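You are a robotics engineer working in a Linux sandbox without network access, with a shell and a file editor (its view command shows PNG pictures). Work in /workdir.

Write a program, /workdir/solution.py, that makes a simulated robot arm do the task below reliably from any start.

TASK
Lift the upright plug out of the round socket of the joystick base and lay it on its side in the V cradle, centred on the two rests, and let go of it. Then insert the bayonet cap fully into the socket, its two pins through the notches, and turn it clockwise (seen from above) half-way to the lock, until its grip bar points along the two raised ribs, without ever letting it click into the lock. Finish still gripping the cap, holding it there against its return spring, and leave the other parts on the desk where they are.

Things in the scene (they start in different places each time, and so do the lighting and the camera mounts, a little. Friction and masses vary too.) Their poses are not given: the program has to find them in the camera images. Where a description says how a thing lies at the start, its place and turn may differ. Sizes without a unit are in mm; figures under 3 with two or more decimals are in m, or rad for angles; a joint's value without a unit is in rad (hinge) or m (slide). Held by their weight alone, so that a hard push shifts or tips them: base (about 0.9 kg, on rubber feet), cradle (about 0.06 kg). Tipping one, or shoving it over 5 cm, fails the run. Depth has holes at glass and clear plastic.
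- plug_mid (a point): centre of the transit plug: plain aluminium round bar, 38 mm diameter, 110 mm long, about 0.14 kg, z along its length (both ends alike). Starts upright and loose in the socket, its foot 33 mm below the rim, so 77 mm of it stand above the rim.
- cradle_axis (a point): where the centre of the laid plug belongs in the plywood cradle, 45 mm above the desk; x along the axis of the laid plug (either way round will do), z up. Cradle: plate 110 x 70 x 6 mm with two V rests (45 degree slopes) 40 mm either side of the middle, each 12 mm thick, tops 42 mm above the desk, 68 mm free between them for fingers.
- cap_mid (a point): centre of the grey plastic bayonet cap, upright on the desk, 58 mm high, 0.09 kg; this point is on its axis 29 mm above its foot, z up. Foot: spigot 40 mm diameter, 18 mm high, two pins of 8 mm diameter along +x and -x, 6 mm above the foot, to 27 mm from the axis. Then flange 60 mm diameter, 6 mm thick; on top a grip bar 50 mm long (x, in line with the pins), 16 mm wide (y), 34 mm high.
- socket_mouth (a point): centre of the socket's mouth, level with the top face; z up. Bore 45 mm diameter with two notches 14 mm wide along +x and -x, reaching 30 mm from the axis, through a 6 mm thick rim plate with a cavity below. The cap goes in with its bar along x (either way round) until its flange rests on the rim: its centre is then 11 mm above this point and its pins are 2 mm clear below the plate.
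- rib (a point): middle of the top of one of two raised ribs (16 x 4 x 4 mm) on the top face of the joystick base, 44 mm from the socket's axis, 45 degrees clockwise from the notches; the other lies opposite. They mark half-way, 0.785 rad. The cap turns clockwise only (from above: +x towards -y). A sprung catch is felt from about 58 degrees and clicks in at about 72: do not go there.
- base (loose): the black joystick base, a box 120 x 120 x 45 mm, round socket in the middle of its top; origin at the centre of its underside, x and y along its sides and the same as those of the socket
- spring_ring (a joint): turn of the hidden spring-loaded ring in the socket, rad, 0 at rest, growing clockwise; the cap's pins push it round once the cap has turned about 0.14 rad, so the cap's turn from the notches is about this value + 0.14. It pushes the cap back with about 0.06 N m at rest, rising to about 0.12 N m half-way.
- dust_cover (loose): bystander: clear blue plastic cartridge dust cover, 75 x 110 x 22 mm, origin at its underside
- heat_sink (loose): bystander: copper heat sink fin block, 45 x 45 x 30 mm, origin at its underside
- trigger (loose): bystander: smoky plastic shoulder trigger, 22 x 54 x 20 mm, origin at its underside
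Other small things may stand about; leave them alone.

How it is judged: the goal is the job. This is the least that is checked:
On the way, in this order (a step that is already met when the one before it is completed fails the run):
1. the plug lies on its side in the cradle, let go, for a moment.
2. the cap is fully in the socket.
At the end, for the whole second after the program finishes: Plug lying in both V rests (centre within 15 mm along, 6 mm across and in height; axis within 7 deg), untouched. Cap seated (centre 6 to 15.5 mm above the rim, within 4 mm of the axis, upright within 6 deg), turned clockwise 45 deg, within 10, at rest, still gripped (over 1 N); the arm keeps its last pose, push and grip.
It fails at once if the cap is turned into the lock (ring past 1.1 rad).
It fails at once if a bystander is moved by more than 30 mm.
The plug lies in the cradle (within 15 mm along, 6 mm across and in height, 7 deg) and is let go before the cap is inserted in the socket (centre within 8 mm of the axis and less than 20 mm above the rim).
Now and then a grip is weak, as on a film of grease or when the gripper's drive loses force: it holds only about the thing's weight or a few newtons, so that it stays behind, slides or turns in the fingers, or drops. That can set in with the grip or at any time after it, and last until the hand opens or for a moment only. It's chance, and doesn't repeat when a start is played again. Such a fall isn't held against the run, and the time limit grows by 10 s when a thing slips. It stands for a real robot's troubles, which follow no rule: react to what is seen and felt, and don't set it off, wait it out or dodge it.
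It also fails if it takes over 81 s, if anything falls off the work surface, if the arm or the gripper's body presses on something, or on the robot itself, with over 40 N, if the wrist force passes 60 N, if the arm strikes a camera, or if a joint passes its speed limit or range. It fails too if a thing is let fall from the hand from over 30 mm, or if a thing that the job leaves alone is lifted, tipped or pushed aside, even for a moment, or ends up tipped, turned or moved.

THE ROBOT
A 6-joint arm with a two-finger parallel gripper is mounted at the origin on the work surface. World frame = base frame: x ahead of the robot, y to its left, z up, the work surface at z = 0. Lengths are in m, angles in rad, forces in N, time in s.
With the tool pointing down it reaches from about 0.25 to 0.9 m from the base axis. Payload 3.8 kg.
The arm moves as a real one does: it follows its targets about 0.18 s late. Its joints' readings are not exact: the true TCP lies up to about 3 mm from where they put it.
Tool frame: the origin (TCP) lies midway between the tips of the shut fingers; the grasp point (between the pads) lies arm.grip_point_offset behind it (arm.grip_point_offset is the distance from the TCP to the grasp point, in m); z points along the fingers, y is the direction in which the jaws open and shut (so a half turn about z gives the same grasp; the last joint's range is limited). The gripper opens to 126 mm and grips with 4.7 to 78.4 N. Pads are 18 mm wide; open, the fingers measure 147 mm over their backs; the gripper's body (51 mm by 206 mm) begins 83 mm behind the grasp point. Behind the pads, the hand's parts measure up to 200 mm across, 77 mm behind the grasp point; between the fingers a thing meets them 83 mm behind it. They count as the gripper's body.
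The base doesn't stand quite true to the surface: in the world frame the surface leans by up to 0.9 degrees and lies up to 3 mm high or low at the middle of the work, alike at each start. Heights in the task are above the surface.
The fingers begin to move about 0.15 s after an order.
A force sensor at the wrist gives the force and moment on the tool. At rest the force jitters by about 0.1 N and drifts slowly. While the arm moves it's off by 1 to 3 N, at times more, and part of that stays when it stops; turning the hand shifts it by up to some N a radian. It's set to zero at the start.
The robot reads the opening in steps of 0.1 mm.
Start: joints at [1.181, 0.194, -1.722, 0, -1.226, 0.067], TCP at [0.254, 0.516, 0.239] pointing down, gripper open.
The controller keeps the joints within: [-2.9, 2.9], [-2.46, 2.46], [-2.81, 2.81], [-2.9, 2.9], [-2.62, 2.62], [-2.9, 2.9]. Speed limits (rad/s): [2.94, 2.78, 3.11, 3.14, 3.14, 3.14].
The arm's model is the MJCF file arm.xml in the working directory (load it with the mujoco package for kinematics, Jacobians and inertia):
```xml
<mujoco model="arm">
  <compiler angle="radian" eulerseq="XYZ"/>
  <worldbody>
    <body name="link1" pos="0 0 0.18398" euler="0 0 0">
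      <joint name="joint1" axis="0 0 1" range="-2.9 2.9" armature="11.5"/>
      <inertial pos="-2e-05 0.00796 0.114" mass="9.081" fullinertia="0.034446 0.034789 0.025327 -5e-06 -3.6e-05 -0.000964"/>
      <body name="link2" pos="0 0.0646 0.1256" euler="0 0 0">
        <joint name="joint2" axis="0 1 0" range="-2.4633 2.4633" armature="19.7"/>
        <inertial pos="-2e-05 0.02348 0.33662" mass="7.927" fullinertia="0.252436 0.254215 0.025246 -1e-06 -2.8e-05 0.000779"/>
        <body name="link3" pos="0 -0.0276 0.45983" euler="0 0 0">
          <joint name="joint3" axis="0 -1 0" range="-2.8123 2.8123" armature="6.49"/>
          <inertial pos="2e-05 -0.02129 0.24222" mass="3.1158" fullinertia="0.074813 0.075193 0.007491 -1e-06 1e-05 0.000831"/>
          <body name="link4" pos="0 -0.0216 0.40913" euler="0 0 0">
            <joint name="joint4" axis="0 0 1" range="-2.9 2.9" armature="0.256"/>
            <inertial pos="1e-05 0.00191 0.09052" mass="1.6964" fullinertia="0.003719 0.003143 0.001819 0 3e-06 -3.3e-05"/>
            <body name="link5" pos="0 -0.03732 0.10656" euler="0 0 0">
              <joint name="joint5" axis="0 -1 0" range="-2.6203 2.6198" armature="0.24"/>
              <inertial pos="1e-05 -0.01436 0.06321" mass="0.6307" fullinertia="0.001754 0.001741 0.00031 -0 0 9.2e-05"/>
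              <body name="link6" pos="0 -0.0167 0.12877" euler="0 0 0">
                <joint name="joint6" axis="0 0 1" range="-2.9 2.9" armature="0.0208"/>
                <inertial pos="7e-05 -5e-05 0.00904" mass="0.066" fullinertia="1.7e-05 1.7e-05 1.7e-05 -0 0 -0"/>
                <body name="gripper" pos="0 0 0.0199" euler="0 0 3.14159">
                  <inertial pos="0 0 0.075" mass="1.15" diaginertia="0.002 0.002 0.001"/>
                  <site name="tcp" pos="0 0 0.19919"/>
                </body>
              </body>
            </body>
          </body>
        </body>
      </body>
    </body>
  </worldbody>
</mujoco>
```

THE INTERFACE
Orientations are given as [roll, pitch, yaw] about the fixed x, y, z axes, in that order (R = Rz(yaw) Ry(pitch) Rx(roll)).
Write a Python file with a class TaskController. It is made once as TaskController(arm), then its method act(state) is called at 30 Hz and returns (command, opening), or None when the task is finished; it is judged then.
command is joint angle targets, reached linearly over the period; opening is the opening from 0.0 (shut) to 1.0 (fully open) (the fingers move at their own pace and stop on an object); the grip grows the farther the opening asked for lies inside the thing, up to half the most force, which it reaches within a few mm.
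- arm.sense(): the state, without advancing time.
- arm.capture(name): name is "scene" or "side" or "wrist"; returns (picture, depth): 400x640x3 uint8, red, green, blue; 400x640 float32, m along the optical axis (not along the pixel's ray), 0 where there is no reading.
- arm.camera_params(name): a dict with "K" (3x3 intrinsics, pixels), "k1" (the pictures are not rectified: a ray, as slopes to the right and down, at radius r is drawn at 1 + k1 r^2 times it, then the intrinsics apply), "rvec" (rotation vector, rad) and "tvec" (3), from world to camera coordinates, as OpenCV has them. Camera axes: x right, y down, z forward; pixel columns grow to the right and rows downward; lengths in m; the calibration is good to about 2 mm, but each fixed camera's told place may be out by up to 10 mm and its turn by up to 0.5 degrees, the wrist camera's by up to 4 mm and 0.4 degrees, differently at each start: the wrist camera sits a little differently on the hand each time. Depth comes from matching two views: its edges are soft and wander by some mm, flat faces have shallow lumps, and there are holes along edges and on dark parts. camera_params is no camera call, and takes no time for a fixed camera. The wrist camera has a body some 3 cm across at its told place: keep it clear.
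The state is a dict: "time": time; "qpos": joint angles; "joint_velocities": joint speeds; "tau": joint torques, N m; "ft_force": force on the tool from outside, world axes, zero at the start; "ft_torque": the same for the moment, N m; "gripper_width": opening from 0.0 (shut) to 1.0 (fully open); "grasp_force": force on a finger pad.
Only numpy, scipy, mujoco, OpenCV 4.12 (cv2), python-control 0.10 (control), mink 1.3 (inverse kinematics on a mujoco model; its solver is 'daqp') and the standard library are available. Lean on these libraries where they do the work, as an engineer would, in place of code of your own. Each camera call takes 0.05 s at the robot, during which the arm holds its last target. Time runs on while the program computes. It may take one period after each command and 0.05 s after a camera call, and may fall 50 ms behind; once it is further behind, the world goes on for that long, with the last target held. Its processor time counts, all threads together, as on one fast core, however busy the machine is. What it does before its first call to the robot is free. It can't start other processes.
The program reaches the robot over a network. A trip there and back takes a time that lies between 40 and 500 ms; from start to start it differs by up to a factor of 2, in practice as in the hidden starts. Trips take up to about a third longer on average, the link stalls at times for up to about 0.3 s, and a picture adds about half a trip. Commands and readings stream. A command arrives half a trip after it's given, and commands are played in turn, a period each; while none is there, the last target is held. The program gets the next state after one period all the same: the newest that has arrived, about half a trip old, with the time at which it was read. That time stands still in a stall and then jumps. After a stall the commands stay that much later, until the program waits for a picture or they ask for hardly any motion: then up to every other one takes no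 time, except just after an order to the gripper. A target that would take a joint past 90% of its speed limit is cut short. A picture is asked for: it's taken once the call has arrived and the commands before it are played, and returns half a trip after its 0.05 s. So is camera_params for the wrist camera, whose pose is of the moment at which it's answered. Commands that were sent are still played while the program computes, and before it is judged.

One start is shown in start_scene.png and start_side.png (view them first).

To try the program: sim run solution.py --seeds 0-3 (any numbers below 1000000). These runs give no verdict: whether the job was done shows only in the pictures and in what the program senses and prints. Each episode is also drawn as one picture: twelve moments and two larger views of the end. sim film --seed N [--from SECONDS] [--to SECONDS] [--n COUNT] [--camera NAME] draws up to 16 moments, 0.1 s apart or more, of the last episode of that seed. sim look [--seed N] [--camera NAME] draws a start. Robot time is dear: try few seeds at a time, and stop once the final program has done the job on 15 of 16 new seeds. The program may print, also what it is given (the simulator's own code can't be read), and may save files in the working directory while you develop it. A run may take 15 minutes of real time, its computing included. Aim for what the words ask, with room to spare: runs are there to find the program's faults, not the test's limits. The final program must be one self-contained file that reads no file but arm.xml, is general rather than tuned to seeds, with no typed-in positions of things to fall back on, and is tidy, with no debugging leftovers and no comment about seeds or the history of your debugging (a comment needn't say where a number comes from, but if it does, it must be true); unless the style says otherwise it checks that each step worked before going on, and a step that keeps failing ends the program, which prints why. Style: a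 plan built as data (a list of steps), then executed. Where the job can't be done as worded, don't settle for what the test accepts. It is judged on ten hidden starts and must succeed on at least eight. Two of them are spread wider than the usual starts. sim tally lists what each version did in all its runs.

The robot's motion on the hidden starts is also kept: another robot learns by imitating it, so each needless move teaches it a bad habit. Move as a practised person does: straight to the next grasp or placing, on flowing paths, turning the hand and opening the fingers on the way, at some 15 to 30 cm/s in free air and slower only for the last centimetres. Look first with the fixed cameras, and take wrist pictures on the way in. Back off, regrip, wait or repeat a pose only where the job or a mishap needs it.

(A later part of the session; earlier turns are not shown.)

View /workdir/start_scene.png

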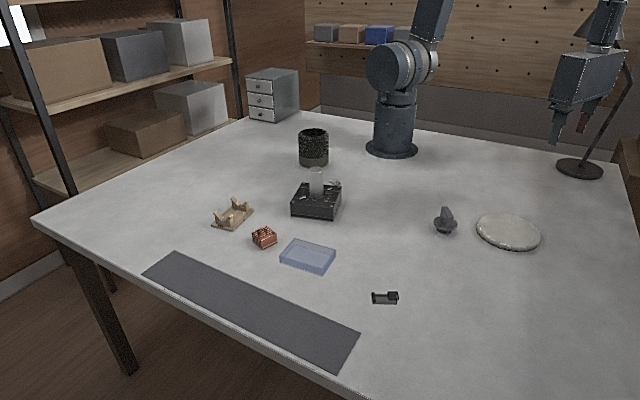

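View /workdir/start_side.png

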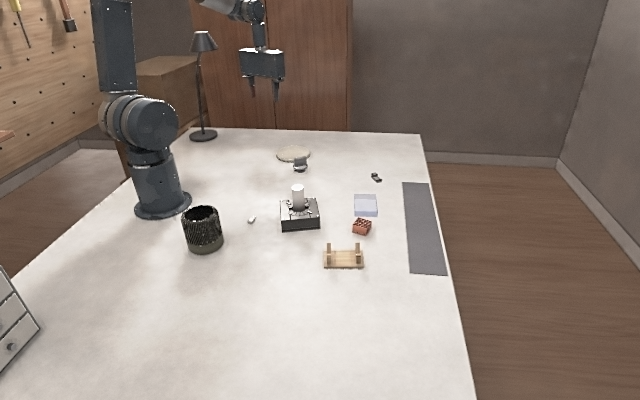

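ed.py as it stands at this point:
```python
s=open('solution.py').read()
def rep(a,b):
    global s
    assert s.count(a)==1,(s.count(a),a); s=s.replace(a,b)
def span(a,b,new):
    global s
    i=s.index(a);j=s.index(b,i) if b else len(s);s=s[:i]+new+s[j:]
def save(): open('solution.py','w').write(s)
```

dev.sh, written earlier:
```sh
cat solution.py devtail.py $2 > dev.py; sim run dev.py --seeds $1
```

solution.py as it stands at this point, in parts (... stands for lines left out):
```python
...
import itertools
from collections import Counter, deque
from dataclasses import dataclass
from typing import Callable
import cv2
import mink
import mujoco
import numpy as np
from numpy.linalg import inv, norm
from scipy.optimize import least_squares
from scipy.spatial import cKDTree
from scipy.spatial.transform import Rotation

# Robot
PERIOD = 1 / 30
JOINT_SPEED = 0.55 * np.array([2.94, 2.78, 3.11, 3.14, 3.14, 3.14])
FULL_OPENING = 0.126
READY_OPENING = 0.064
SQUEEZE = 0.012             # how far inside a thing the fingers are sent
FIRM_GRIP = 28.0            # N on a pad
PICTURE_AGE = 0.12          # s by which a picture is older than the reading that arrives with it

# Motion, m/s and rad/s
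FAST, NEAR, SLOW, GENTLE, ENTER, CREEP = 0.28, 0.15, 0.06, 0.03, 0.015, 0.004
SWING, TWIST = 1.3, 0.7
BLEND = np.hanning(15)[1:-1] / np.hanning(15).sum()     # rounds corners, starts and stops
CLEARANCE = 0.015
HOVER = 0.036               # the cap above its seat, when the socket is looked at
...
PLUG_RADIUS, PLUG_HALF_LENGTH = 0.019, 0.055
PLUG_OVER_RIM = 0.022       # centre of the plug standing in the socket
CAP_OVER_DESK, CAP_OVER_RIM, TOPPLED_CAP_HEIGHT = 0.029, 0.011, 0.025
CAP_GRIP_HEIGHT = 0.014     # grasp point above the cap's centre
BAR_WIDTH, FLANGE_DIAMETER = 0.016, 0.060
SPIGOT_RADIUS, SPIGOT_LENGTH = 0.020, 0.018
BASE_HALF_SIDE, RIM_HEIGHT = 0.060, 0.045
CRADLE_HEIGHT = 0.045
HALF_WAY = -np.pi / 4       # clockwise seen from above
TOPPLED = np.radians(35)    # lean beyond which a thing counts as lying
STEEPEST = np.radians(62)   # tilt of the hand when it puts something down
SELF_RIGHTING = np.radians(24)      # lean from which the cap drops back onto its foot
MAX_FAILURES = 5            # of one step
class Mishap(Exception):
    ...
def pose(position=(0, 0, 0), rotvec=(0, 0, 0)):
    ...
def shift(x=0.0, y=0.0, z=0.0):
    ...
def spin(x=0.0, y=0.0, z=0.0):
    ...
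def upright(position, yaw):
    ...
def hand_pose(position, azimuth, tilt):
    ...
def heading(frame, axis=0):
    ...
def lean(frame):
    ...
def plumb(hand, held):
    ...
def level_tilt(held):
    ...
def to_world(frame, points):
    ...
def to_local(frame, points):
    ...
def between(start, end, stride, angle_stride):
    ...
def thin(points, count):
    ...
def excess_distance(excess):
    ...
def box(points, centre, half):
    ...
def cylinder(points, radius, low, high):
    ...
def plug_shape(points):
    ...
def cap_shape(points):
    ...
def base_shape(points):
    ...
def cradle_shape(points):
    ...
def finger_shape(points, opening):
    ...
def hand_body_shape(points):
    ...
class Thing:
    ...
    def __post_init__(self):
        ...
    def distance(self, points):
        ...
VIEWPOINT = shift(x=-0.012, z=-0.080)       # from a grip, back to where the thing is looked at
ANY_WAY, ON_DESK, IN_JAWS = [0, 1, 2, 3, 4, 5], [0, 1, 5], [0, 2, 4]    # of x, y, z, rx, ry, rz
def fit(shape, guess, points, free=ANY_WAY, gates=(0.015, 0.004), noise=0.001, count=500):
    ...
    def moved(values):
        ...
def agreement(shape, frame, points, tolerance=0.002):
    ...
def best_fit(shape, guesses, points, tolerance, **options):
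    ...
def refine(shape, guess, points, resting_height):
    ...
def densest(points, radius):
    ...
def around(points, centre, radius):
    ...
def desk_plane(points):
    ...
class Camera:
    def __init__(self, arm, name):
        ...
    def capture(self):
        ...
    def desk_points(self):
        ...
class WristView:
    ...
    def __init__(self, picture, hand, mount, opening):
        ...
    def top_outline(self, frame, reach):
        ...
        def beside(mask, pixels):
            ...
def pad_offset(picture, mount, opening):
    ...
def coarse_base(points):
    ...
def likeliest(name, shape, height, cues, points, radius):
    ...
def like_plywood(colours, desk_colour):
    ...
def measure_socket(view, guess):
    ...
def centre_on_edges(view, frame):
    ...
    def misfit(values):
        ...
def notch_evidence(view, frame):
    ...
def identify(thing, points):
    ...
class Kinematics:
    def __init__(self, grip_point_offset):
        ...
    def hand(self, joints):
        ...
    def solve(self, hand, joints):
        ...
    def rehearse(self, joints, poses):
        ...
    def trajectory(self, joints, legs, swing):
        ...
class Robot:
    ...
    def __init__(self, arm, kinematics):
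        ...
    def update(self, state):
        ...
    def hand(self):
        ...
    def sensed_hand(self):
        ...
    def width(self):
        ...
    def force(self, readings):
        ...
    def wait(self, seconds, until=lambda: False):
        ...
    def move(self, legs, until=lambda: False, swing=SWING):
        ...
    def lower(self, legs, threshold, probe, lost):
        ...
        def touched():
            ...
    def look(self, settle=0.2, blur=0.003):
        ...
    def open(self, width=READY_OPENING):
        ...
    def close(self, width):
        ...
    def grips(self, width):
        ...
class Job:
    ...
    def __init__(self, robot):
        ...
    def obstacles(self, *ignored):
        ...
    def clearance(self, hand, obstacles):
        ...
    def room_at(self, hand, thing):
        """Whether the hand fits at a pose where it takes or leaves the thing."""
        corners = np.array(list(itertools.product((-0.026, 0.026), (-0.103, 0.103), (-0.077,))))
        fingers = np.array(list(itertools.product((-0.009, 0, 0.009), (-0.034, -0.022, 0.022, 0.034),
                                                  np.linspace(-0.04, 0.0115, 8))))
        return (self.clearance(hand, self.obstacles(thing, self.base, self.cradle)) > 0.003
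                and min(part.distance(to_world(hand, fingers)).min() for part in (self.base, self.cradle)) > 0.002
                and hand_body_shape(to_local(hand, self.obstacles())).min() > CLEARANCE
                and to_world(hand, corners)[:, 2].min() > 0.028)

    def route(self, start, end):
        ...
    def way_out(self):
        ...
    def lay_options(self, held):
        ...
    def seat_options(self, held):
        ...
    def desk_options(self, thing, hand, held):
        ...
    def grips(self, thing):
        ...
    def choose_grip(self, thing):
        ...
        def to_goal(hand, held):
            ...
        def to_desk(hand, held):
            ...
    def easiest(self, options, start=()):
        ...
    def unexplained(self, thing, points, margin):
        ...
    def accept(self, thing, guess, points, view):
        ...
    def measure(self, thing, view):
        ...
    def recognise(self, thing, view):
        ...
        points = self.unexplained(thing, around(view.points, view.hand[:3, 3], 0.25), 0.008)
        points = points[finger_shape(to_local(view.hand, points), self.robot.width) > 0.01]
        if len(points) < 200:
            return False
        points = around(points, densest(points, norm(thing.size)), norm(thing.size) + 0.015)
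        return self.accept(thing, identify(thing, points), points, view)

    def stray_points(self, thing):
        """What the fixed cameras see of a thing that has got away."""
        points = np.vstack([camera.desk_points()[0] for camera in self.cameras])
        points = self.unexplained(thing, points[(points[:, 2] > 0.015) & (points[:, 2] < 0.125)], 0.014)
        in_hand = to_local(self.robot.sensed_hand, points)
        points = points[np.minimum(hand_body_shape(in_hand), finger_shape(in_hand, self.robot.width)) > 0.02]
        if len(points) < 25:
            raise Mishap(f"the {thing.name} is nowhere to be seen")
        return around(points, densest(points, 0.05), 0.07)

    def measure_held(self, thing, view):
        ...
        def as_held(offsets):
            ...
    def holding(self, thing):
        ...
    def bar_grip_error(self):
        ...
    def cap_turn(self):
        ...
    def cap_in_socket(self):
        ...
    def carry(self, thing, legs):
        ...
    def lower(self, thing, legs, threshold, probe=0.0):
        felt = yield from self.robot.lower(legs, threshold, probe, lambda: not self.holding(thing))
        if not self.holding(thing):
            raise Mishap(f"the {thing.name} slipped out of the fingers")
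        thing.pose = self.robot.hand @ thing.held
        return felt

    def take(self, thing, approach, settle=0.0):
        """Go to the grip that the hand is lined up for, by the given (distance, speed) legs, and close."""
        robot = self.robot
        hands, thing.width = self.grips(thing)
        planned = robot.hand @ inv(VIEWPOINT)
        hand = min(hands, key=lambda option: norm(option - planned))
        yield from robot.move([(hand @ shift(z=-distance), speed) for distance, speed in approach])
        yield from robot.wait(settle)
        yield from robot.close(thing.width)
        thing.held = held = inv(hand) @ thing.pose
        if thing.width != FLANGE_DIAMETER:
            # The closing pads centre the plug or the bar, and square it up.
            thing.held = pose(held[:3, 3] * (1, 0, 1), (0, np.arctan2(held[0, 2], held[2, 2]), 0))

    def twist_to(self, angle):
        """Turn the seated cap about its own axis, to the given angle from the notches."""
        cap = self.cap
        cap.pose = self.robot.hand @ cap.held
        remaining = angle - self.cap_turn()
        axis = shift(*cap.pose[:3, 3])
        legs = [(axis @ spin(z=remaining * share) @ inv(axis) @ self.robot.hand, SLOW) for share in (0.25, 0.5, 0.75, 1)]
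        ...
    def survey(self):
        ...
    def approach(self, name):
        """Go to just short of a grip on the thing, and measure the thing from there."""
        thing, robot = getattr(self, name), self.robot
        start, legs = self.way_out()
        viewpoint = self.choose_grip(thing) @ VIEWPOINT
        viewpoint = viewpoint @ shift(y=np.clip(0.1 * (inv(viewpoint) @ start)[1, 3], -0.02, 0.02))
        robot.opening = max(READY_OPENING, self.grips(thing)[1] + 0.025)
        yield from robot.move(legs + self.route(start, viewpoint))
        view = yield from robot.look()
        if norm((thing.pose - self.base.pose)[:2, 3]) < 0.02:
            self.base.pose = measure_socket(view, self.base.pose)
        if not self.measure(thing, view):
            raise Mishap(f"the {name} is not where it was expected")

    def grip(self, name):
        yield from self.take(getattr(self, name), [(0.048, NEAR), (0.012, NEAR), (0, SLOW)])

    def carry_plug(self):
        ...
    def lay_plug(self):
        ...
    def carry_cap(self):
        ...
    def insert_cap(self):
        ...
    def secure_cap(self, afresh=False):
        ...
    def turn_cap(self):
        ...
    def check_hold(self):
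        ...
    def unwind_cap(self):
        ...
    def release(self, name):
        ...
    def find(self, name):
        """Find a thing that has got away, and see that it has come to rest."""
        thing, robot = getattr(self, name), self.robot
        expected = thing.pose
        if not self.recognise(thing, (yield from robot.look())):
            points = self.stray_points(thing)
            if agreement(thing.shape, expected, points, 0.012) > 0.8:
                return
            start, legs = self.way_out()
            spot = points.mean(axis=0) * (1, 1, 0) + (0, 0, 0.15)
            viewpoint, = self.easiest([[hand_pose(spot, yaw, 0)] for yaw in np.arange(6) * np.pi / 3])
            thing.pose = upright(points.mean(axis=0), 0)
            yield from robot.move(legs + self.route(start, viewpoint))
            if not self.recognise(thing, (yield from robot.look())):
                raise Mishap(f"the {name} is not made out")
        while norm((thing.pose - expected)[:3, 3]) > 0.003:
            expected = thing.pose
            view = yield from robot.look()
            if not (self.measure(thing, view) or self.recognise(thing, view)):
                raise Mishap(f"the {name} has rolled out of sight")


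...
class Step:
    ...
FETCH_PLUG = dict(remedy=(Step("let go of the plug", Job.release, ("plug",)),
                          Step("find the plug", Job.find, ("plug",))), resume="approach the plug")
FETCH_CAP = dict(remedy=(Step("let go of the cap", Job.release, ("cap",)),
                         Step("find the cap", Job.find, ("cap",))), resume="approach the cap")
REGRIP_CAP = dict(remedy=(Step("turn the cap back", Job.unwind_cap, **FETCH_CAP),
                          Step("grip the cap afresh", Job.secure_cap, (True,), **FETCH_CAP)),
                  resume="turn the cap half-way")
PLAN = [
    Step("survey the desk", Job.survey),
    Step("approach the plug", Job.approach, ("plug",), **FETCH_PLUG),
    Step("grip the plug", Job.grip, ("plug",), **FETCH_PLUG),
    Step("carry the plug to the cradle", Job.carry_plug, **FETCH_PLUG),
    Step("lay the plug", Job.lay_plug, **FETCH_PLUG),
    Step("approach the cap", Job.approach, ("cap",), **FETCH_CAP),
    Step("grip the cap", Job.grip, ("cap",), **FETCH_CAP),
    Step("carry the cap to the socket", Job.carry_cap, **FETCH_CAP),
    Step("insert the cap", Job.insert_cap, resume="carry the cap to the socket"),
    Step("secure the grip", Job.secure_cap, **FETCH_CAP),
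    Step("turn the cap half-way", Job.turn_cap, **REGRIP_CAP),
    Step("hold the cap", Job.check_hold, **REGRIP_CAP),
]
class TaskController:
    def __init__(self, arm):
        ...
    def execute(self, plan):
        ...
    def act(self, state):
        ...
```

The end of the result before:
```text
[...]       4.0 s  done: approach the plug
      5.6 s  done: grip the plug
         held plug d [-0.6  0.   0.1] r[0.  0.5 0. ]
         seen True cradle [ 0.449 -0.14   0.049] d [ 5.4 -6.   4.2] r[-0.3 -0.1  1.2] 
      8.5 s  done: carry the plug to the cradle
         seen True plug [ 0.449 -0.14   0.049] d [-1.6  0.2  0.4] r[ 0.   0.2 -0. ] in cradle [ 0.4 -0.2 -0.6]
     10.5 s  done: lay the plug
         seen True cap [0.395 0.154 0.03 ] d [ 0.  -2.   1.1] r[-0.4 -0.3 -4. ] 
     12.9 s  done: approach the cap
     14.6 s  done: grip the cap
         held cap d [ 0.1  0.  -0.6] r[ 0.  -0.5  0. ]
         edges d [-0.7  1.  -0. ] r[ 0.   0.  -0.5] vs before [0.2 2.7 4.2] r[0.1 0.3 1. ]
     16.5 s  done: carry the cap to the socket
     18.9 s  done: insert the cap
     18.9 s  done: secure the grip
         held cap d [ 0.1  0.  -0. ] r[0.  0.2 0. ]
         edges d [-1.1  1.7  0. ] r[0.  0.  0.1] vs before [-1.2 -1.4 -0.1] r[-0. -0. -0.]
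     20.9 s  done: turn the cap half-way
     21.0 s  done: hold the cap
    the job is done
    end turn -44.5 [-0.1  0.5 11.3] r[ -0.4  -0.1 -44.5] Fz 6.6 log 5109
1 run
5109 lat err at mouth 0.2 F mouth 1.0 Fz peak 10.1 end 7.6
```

```bash
cd /workdir; sim film --seed 16 --from 8.5 --to 12.9 --n 8 --camera wrist; python show.py 4152 17.8 25.6 4 | awk '{print}' | cut -c1-130
```

```text
picture: /workdir/pics/part_1_16.png
17.91 [557.7 -84.7  96.6] [557.4 -83.7  97.1] o 30.0 w 15.8 g 38.7 [ 2.4 -0.5 -0.5] [0.   0.08 0.08]
18.04 [559.2 -85.3  94.7] [557.5 -84.2  96.9] o 30.0 w 15.8 g 38.7 [ 2.7 -0.6 -0.8] [0.02 0.09 0.09]
18.18 [560.9 -86.   90.8] [557.6 -84.6  96.6] o 4.0 w 18.4 g 0.0 [ 2.6 -1.   0.5] [0.   0.11 0.1 ]
18.30 [561.3 -86.2  86.8] [558.2 -85.1  95.4] o 4.0 w 29.1 g 0.0 [ 2.4 -0.5  0.8] [0.   0.11 0.09]
18.44 [561.3 -86.2  83.6] [558.5 -85.7  91.7] o 4.0 w 28.3 g 0.0 [ 2.9 -1.5  0.7] [0.01 0.12 0.11]
18.57 [561.3 -86.2  90.8] [560.3 -86.1  87.8] o 64.0 w 7.7 g 0.0 [ 2.6 -0.9  0.7] [0.   0.11 0.11]
18.71 [561.3 -86.2  90.8] [561.8 -86.2  85.3] o 64.0 w 4.2 g 6.7 [-1.2 -0.1 13.5] [0.11 0.86 0.08]
18.84 [561.3 -86.2  90.8] [561.9 -86.2  85.2] o 64.0 w 5.6 g 7.5 [-0.3  0.3 15.6] [0.2  0.66 0.12]
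18.98 [561.3 -86.2  90.8] [563.  -88.5  87.5] o 64.0 w 30.2 g 18.7 [ -4.9 -15.3  41.2] [-2.33  1.81  0.19]
19.73 [561.3 -86.2  90.8] [565.2 -88.9  90.1] o 64.0 w 64.0 g 14.8 [-1.2 -0.5 35.2] [1.27 0.95 0.21]
19.87 [561.3 -86.2  90.8] [565.2 -88.9  90.1] o 64.0 w 64.0 g 14.8 [-1.3 -0.5 35.1] [1.28 0.95 0.2 ]
20.25 [561.3 -86.2  92.3] [565.2 -88.8  90.1] o 64.0 w 64.0 g 14.8 [-1.1 -0.4 35.2] [1.27 0.96 0.2 ]
20.38 [561.4 -86.2 102.3] [565.2 -88.9  90.1] o 64.0 w 64.0 g 14.8 [-1.4 -0.6 35.3] [1.28 0.95 0.2 ]
20.52 [561.4 -86.2 120.7] [564.2 -88.8  90.6] o 64.0 w 64.0 g 6.6 [ 1.4 -1.3 15.8] [0.51 0.41 0.14]
20.65 [561.2 -85.1 138.9] [560.2 -88.4  94.9] o 64.0 w 64.0 g 0.0 [ 2.3 -0.5 -1. ] [0.02 0.14 0.11]
20.78 [560.3 -78.  146.9] [559.9 -88.4 112.3] o 64.0 w 64.0 g 0.0 [ 2.9 -1.2  0.9] [0.03 0.11 0.1 ]
20.91 [560.4 -64.5 146.1] [561.8 -87.5 132.3] o 64.0 w 64.0 g 0.0 [ 3.8 -3.1  1.4] [0.02 0.12 0.11]
21.05 [561.6 -49.4 144.7] [561.3 -84.  145.2] o 64.0 w 64.0 g 0.0 [ 4.6 -2.6  0.1] [0.03 0.1  0.11]
21.18 [563.1 -38.1 144.9] [560.6 -72.3 151. ] o 64.0 w 64.0 g 0.0 [ 1.2 -4.  -0.9] [0.21 0.09 0.09]
21.32 [563.6 -34.7 145.1] [560.7 -56.4 149.9] o 64.0 w 64.1 g 0.0 [ 2.4 -3.3  0.3] [0.44 0.06 0.07]
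21.45 [563.7 -34.6 145.1] [562.8 -42.2 147.7] o 64.0 w 64.1 g 0.0 [ 2.6  0.1 -0.5] [0.64 0.02 0.06]
21.58 [563.7 -34.6 145.1] [564.3 -35.5 147.2] o 64.0 w 64.1 g 0.0 [ 2.3 -1.4 -1.1] [ 0.69 -0.01  0.05]
21.97 [563.5 -35.9 144. ] [563.7 -35.6 146.1] o 64.0 w 64.1 g 0.0 [ 2.6 -2.2 -0.7] [0.65 0.   0.05]
22.10 [562.5 -43.8 137.3] [563.6 -35.2 145.5] o 64.0 w 64.1 g 0.0 [ 2.6 -2.1 -0.6] [0.67 0.01 0.04]
22.23 [561.5 -57.7 126.4] [564.7 -35.2 144.5] o 64.0 w 64.1 g 0.0 [ 2.3 -1.8 -0.1] [0.59 0.01 0.05]
22.37 [561.3 -72.2 115.8] [565.5 -37.6 135.6] o 64.0 w 64.1 g 0.0 [ 2.4 -0.6 -0.6] [ 0.62 -0.01  0.05]
22.50 [562.7 -82.1 103.6] [562.6 -49.4 125.7] o 64.0 w 64.1 g 0.0 [ 2.7 -3.   1. ] [0.42 0.05 0.07]
22.63 [563.3 -84.8  86.5] [561.2 -64.4 116.4] o 64.0 w 64.1 g 0.0 [ 3.  -1.1 -0.8] [0.22 0.07 0.09]
22.77 [563.2 -84.8  72. ] [563.  -77.9 106.2] o 64.0 w 64.0 g 0.0 [ 2.1 -2.  -0.4] [0.03 0.12 0.1 ]
22.90 [563.1 -84.8  64.4] [566.1 -84.3  95.6] o 64.0 w 64.0 g 0.0 [ 1.4 -1.8  0.6] [-0.01  0.11  0.1 ]
23.03 [563.1 -84.8  62. ] [565.7 -83.9  79.7] o 64.0 w 64.0 g 0.0 [ 3.  -0.8 -0.1] [0.04 0.11 0.11]
23.17 [563.1 -84.8  61.9] [563.3 -83.3  67.6] o 4.0 w 64.0 g 0.0 [ 2.6 -1.4 -0.1] [0.05 0.13 0.13]
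23.30 [563.1 -84.8  61.9] [563.2 -83.8  63.4] o 4.0 w 64.0 g 0.0 [ 3.1 -1.  -0. ] [0.01 0.13 0.11]
23.43 [563.1 -84.8  61.9] [563.6 -84.4  62.8] o 4.0 w 64.0 g 0.0 [ 3.1 -1.   0.7] [0.02 0.12 0.11]
23.57 [563.1 -84.8  61.9] [563.6 -84.7  62.6] o 4.0 w 43.2 g 0.0 [ 2.8 -1.2  0.4] [0.01 0.13 0.12]
23.70 [563.1 -84.8  61.9] [563.5 -84.9  62.5] o 4.0 w 15.8 g 39.0 [ 7.2 -4.2 -1.3] [-0.69 -0.63  0.11]
23.83 [563.1 -84.8  61.9] [563.6 -85.1  62.2] o 4.0 w 15.8 g 38.9 [ 3.2 -3.2  2.7] [-0.43  0.    0.14]
23.97 [563.1 -84.8  61.9] [563.5 -85.1  62.1] o 4.0 w 15.8 g 38.9 [ 2.  -3.1  7.9] [-0.35  0.18  0.15]
24.10 [563.1 -84.9  61.9] [563.5 -85.1  62.1] o 4.0 w 15.8 g 38.9 [ 1.5 -2.6  8.4] [-0.21  0.21  0.23]
24.23 [563.1 -84.9  61.9] [563.5 -85.1  62.1] o 4.0 w 15.8 g 38.9 [ 1.  -5.9  9.5] [-0.74  0.43  0.32]
24.37 [563.1 -84.9  61.9] [563.5 -85.1  62.1] o 4.0 w 15.8 g 38.9 [ 1.1 -6.5  8.7] [-1.05  0.36  0.33]
24.50 [563.1 -84.9  61.9] [563.5 -85.2  62.1] o 4.0 w 15.8 g 38.9 [ 1.3 -8.2  9.7] [-1.35  0.43  0.35]
24.63 [563.  -85.   61.9] [563.5 -85.1  62.1] o 4.0 w 15.8 g 38.9 [ 0.4 -9.1 11.4] [-1.59  0.56  0.39]
24.77 [563.  -85.   61.9] [563.5 -85.2  62.1] o 4.0 w 15.8 g 39.0 [  0.5 -10.4  12.7] [-1.84  0.71  0.41]
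24.90 [563.  -85.   61.9] [563.5 -85.5  62.1] o 4.0 w 15.8 g 38.9 [ 1.2 -8.3 12. ] [-1.4   0.59  0.4 ]
25.03 [563.  -85.   61.9] [563.5 -85.7  62.2] o 4.0 w 15.8 g 38.9 [ 0.  -9.  11.2] [-1.45  0.68  0.4 ]
25.17 [563.  -85.   61.9] [563.4 -85.7  62.1] o 4.0 w 15.8 g 38.9 [-0.8 -9.3 13. ] [-1.49  0.77  0.41]
25.30 [563.  -85.   61.9] [563.4 -85.7  62.1] o 4.0 w 15.8 g 38.9 [-0.2 -9.6 13.1] [-1.5   0.82  0.42]
```

View /workdir/pics/part_1_16.png

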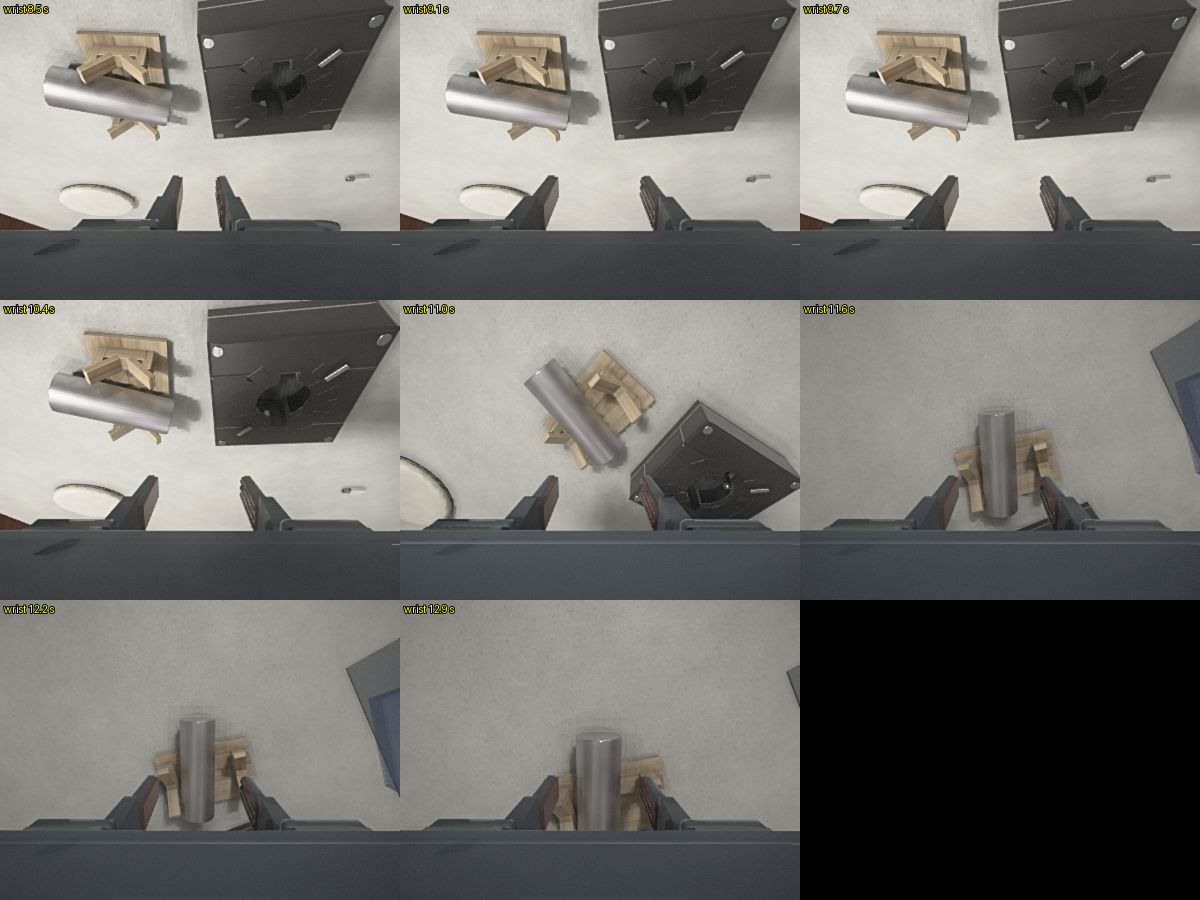

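```bash
cd /workdir; python - <<'E'
from ed import *
span("        fingers = np.array(list(","        return (self.clearance(hand, self.obstacles(thing, self.base",'''        outward = np.array([0.022, 0.031, 0.039, 0.046])
        fingers = np.array(list(itertools.product((-0.009, 0, 0.009), np.r_[-outward, outward],
                                                  np.linspace(-0.04, 0.0115, 11))))
''')
span("    def take(self","        yield from robot.wait(settle)",'''    def take(self, thing, approach, settle=0.0):
        """Go to the grip that the hand is lined up for, by the given (distance, speed) legs, and close."""
        robot = self.robot
        hands, thing.width = self.grips(thing)
        planned = robot.hand @ inv(VIEWPOINT)
        hands = sorted((hand for hand in hands if hand[:3, 2] @ planned[:3, 2] > np.cos(np.radians(20))
                        or settle), key=lambda hand: norm(hand - planned))
        hand = next((hand for hand in hands[:5] if norm(hand - planned) < 1 and self.room_at(hand, thing)), None)
        if hand is None:
            raise Mishap(f"the {thing.name} can't be gripped as planned")
        unloaded, start = robot.force(8), robot.hand
        if (yield from robot.move([(hand @ shift(z=-distance), speed) for distance, speed in approach],
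                                  lambda: norm(robot.force(2) - unloaded) > BUMP)):
            yield from robot.move([(robot.sensed_hand @ shift(z=-0.02), NEAR)])
            raise Mishap("the fingers met something")
''')
rep('''        hands = sorted((hand for hand in hands if hand[:3, 2] @ planned[:3, 2] > np.cos(np.radians(20))
                        or settle), key=lambda hand: norm(hand - planned))
        hand = next((hand for hand in hands[:5] if norm(hand - planned) < 1 and self.room_at(hand, thing)), None)
''','''        hands = sorted((hand for hand in hands if hand[:3, 2] @ planned[:3, 2] > np.cos(np.radians(20))),
                       key=lambda hand: norm(hand - planned))
        hand = next((hand for hand in hands if self.room_at(hand, thing)), None)
''')
rep("unloaded, start = robot.force(8), robot.hand","unloaded = robot.force(8)")
rep("FIRM_GRIP = 28.0 ","BUMP = 12.0                 # N at the wrist, where no contact is meant\nFIRM_GRIP = 28.0 ")
rep('''        yield from self.take(getattr(self, name), [(0.048, NEAR), (0.012, NEAR), (0, SLOW)])
''','''        """Reach in and close; warily if the thing has fallen over, perhaps against something."""
        thing = getattr(self, name)
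        speeds = (NEAR, NEAR, SLOW) if lean(thing.pose) < np.radians(10) else (NEAR, GENTLE, ENTER)
        yield from self.take(thing, zip((0.048, 0.012, 0), speeds))
''')
rep('''        if not self.holding(thing):
            raise Mishap(f"the {thing.name} slipped out of the fingers")
        thing.pose''','''        if not self.holding(thing):
            yield from self.robot.move([(shift(z=0.025) @ self.robot.hand, NEAR)])
            raise Mishap(f"the {thing.name} slipped out of the fingers")
        thing.pose''')
rep('''            raise Mishap(f"the {name} is not where it was expected")
''','''            raise Mishap(f"the {name} is not where it was expected")
        if norm((thing.pose - self.cradle.pose)[:3, 3]) < 0.07:
            self.measure(self.cradle, view)
''')
rep('''                raise Mishap(f"the {name} has rolled out of sight")
''','''                raise Mishap(f"the {name} has rolled out of sight")
            self.measure(self.cradle, view)
''')
rep('''    def stray_points(''','''    def recognise_fallen(self, thing, view):
        """Search for a fallen thing, allowing for the light cradle having been knocked."""
        return self.recognise(thing, view)

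    def stray_points(''')
span("    def recognise_fallen","    def stray_points(","")
save()
E
sed -n '/def recognise/,/def stray/p;/def find/,/# ---/p' solution.py; for x in "16 f_pivot.py" "17 f_cins.py" "19 f_pdrop.py" "20 f_pivot.py"; do sh dev.sh $x | grep -v "socket d\|edges d\|drawn\|printed"; done
```

```text
    def recognise(self, thing, view):
        """Search the whole of a wrist picture for a thing. False if it isn't there."""
        points = self.unexplained(thing, around(view.points, view.hand[:3, 3], 0.25), 0.008)
        points = points[finger_shape(to_local(view.hand, points), self.robot.width) > 0.01]
        if len(points) < 200:
            return False
        points = around(points, densest(points, norm(thing.size)), norm(thing.size) + 0.015)
        return self.accept(thing, identify(thing, points), points, view)

    def stray_points(self, thing):
    def find(self, name):
        """Find a thing that has got away, and see that it has come to rest."""
        thing, robot = getattr(self, name), self.robot
        expected = thing.pose
        if not self.recognise(thing, (yield from robot.look())):
            points = self.stray_points(thing)
            if agreement(thing.shape, expected, points, 0.012) > 0.8:
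                return
            start, legs = self.way_out()
            spot = points.mean(axis=0) * (1, 1, 0) + (0, 0, 0.15)
            viewpoint, = self.easiest([[hand_pose(spot, yaw, 0)] for yaw in np.arange(6) * np.pi / 3])
            thing.pose = upright(points.mean(axis=0), 0)
            yield from robot.move(legs + self.route(start, viewpoint))
            if not self.recognise(thing, (yield from robot.look())):
                raise Mishap(f"the {name} is not made out")
        while norm((thing.pose - expected)[:3, 3]) > 0.003:
            expected = thing.pose
            view = yield from robot.look()
            if not (self.measure(thing, view) or self.recognise(thing, view)):
                raise Mishap(f"the {name} has rolled out of sight")
            self.measure(self.cradle, view)


# -------------------------------------------------------------------------------------- plan
seed 16: ran (15.44 s, 1.65 s of it while the program computed)
  peaks (forces smoothed over 0.04 s; joint_speed as a share of its limit): {'wrist_N': 4.77, 'joint_speed': 0.47}
      0.8 s  done: survey the desk
         seen True plug [0.642 0.085 0.063] d [ 3.   6.1 -3.8] r[-0.1  0.2 -0. ] 
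      4.0 s  done: approach the plug
      5.6 s  done: grip the plug
      8.4 s  could not carry the plug to the cradle: the plug is not in the hand
      8.7 s  done: let go of the plug
         recognise True [660.9 200.   24.9] r[ 49.   79.8 -49. ] lean 90
         seen True plug [0.661 0.2   0.025] d [ 0.2 -0.1  0.3] r[ 0.1  0.  -0. ] in cradle [ 18.9 -14.8 -20.3]
         seen True cradle [0.652 0.232 0.045] d [ 1.6 13.7 -0.3] r[-0.2  0.1  6.7] 
      9.8 s  done: find the plug
      9.8 s  could not approach the plug: there is no way to grip the plug
     10.3 s  done: let go of the plug
         recognise True [660.8 199.6  24.8] r[ 46.   82.4 -52.7] lean 90
     10.8 s  done: find the plug
     10.8 s  could not approach the plug: there is no way to grip the plug
     11.3 s  done: let go of the plug
         recognise True [660.9 199.4  24.8] r[ 49.   79.8 -49.2] lean 90
     11.8 s  done: find the plug
     11.8 s  could not approach the plug: there is no way to grip the plug
     12.3 s  done: let go of the plug
         recognise True [660.9 199.7  25.2] r[ 57.2  72.3 -38.5] lean 90
     12.8 s  done: find the plug
     12.8 s  could not approach the plug: there is no way to grip the plug
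     13.3 s  done: let go of the plug
         recognise True [661.  199.7  25.2] r[ 46.5  81.8 -51.9] lean 90
     13.8 s  done: find the plug
     13.8 s  could not approach the plug: there is no way to grip the plug
    giving up: failed 5 times to approach the plug
    end turn -87.6 [-189.2 -314.1  -14. ] r[  0.4  -0.2 -87.6] Fz 3.5 log 6773
1 run
seed 17: ran (26.71 s, 0.92 s of it while the program computed)
  peaks (forces smoothed over 0.04 s; joint_speed as a share of its limit): {'wrist_N': 12.37, 'joint_speed': 0.55}
      0.6 s  done: survey the desk
         seen True plug [ 0.559 -0.085  0.069] d [0.1 1.2 2. ] r[-0.1 -0.1  0. ] 
      3.7 s  done: approach the plug
      5.2 s  done: grip the plug
         held plug d [-0.8  0.   0. ] r[0.  0.4 0. ]
         seen True cradle [ 0.514 -0.218  0.047] d [-5.6 -0.6  1.8] r[ 1.  -0.   2.3] 
      8.1 s  done: carry the plug to the cradle
         seen True plug [ 0.514 -0.218  0.046] d [-2.1  0.   0.3] r[0.1 0.3 0. ] in cradle [-0.3  0.  -1.1]
     10.0 s  done: lay the plug
         seen True cap [0.425 0.343 0.028] d [ 4.6  0.3 -0.7] r[-0.2  0.2  3.2] 
     13.2 s  done: approach the cap
     14.9 s  done: grip the cap
         held cap d [-0.7  0.  -2.8] r[0.  1.4 0. ]
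     17.8 s  done: carry the cap to the socket
     19.2 s  could not insert the cap: the cap slipped out of the fingers
     19.2 s  could not carry the cap to the socket: the cap is not in the hand
     19.5 s  done: let go of the cap
         recognise True [561.8 -84.1  59. ] r[-0.4  0.3 -6.4] lean 1
         seen True cap [ 0.563 -0.085  0.06 ] d [ 0.9 -1.2  0.5] r[-1.1 -0.3  0.5] 
         seen True cradle [ 0.515 -0.219  0.049] d [-0.8  0.9  2.6] r[0.8 0.3 1.9] 
     20.6 s  done: find the cap
         seen True cap [ 0.562 -0.085  0.059] d [-0.7 -0.1 -0.6] r[ 0.3  0.2 -0.3] 
     21.6 s  done: approach the cap
     23.3 s  done: grip the cap
     23.3 s  done: carry the cap to the socket
     23.3 s  done: insert the cap
     23.3 s  done: secure the grip
         held cap d [ 0.3  0.  -0.1] r[0.  0.6 0. ]
     25.2 s  done: turn the cap half-way
     25.3 s  done: hold the cap
    the job is done
    end turn -42.8 [ 0.4  0.9 11.2] r[ -0.3  -0.5 137.2] Fz 9.5 log 7684
1 run
seed 19: ran (30.29 s, 0.72 s of it while the program computed)
  peaks (forces smoothed over 0.04 s; joint_speed as a share of its limit): {'wrist_N': 9.36, 'joint_speed': 0.49}
      0.7 s  done: survey the desk
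         seen True plug [0.556 0.034 0.064] d [ 1.6  0.8 -3.4] r[-0.1 -0.4  0. ] 
      4.0 s  done: approach the plug
      5.6 s  done: grip the plug
      8.2 s  could not carry the plug to the cradle: the plug slipped out of the fingers
      8.5 s  done: let go of the plug
         recognise True [639.7 150.4  16.7] r[ 2.3 89.6 -2.4] lean 90
         seen True plug [0.64  0.15  0.017] d [-0.  -0.5  0. ] r[-0.2  0.1  0. ] in cradle [ 30.3 -58.4 -28.3]
         seen True cradle [0.591 0.205 0.043] d [ 1.7  9.4 -2.5] r[-0.4  0.1 -1.4] 
      9.6 s  done: find the plug
         seen True plug [0.639 0.151 0.016] d [ 1.1  1.  -0.3] r[ 0.3 -0.   0. ] in cradle [ 30.5 -65.9 -27.3]
     10.9 s  done: approach the plug
     14.1 s  done: grip the plug
         held plug d [ 0.6  0.  -0.6] r[0.  0.2 0. ]
         seen True cradle [0.589 0.205 0.042] d [-1.7  0.4 -0.6] r[ 0.3 -0.4  0.8] 
     15.6 s  done: carry the plug to the cradle
         seen True plug [0.589 0.205 0.042] d [-1.3  0.   0.1] r[0.4 0.3 0. ] in cradle [ 0.1 -0.  -0.3]
     17.7 s  done: lay the plug
         seen True cap [ 0.58  -0.233  0.029] d [-0.3 -2.6  0.3] r[-0.3 -0.3  2.8] 
     20.6 s  done: approach the cap
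     22.3 s  done: grip the cap
         held cap d [0.6 0.  0. ] r[ 0.  -0.4  0. ]
     24.6 s  done: carry the cap to the socket
     26.7 s  done: insert the cap
     26.7 s  done: secure the grip
         held cap d [0.2 0.  0.1] r[0.  0.4 0. ]
     28.7 s  done: turn the cap half-way
     28.9 s  done: hold the cap
    the job is done
    end turn -44.8 [ 0.  -0.1 11.5] r[  0.4  -0.4 135.2] Fz 6.9 log 8640
1 run
seed 20: ran (29.4 s, 0.72 s of it while the program computed)
  peaks (forces smoothed over 0.04 s; joint_speed as a share of its limit): {'wrist_N': 12.57, 'joint_speed': 0.52}
      0.7 s  done: survey the desk
         seen True plug [0.546 0.047 0.065] d [ 3.6  5.7 -2.2] r[ 0.4  0.9 -0. ] 
      3.8 s  done: approach the plug
      5.4 s  done: grip the plug
      7.9 s  could not carry the plug to the cradle: the plug slipped out of the fingers
      8.2 s  done: let go of the plug
         recognise True [468.5 125.7  17.6] r[-126.4    0.4  127.2] lean 90
         seen True plug [0.469 0.126 0.017] d [ 0.4 -0.5 -0.1] r[0.4 0.1 0. ] in cradle [  7.9 -92.9 -27.8]
         seen True cradle [0.456 0.225 0.043] d [ 2.4  6.3 -1.5] r[0.4 0.3 1.7] 
      9.2 s  done: find the plug
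         seen True plug [0.468 0.126 0.018] d [-0.6  0.2  0.5] r[179.2   0.   -0.6] in cradle [  2.2 -99.7 -25. ]
     10.7 s  done: approach the plug
     13.8 s  done: grip the plug
         held plug d [ 0.1  0.  -1. ] r[ 0.  -0.3  0. ]
         seen True cradle [0.454 0.225 0.044] d [-1.6  0.2  0.2] r[-0.6 -0.   0.5] 
     15.2 s  done: carry the plug to the cradle
         seen True plug [0.455 0.224 0.043] d [-1.4  0.4  0.6] r[-179.8    0.    -0.4] in cradle [ 0.6 -0.4 -0.4]
     17.2 s  done: lay the plug
         seen True cap [ 0.408 -0.181  0.031] d [1.2 4.2 1.9] r[-0.1  0.5 10.7] 
     20.0 s  done: approach the cap
     21.7 s  done: grip the cap
         held cap d [-0.2  0.   0. ] r[ 0.  -0.3  0. ]
     23.9 s  done: carry the cap to the socket
     25.9 s  done: insert the cap
     25.9 s  done: secure the grip
         held cap d [-0.3  0.   0.1] r[0.  0.5 0. ]
     27.9 s  done: turn the cap half-way
     28.0 s  done: hold the cap
    the job is done
    end turn -44.7 [-0.3 -0.4 11.5] r[  0.4  -0.5 135.3] Fz 8.3 log 10152
1 run
```

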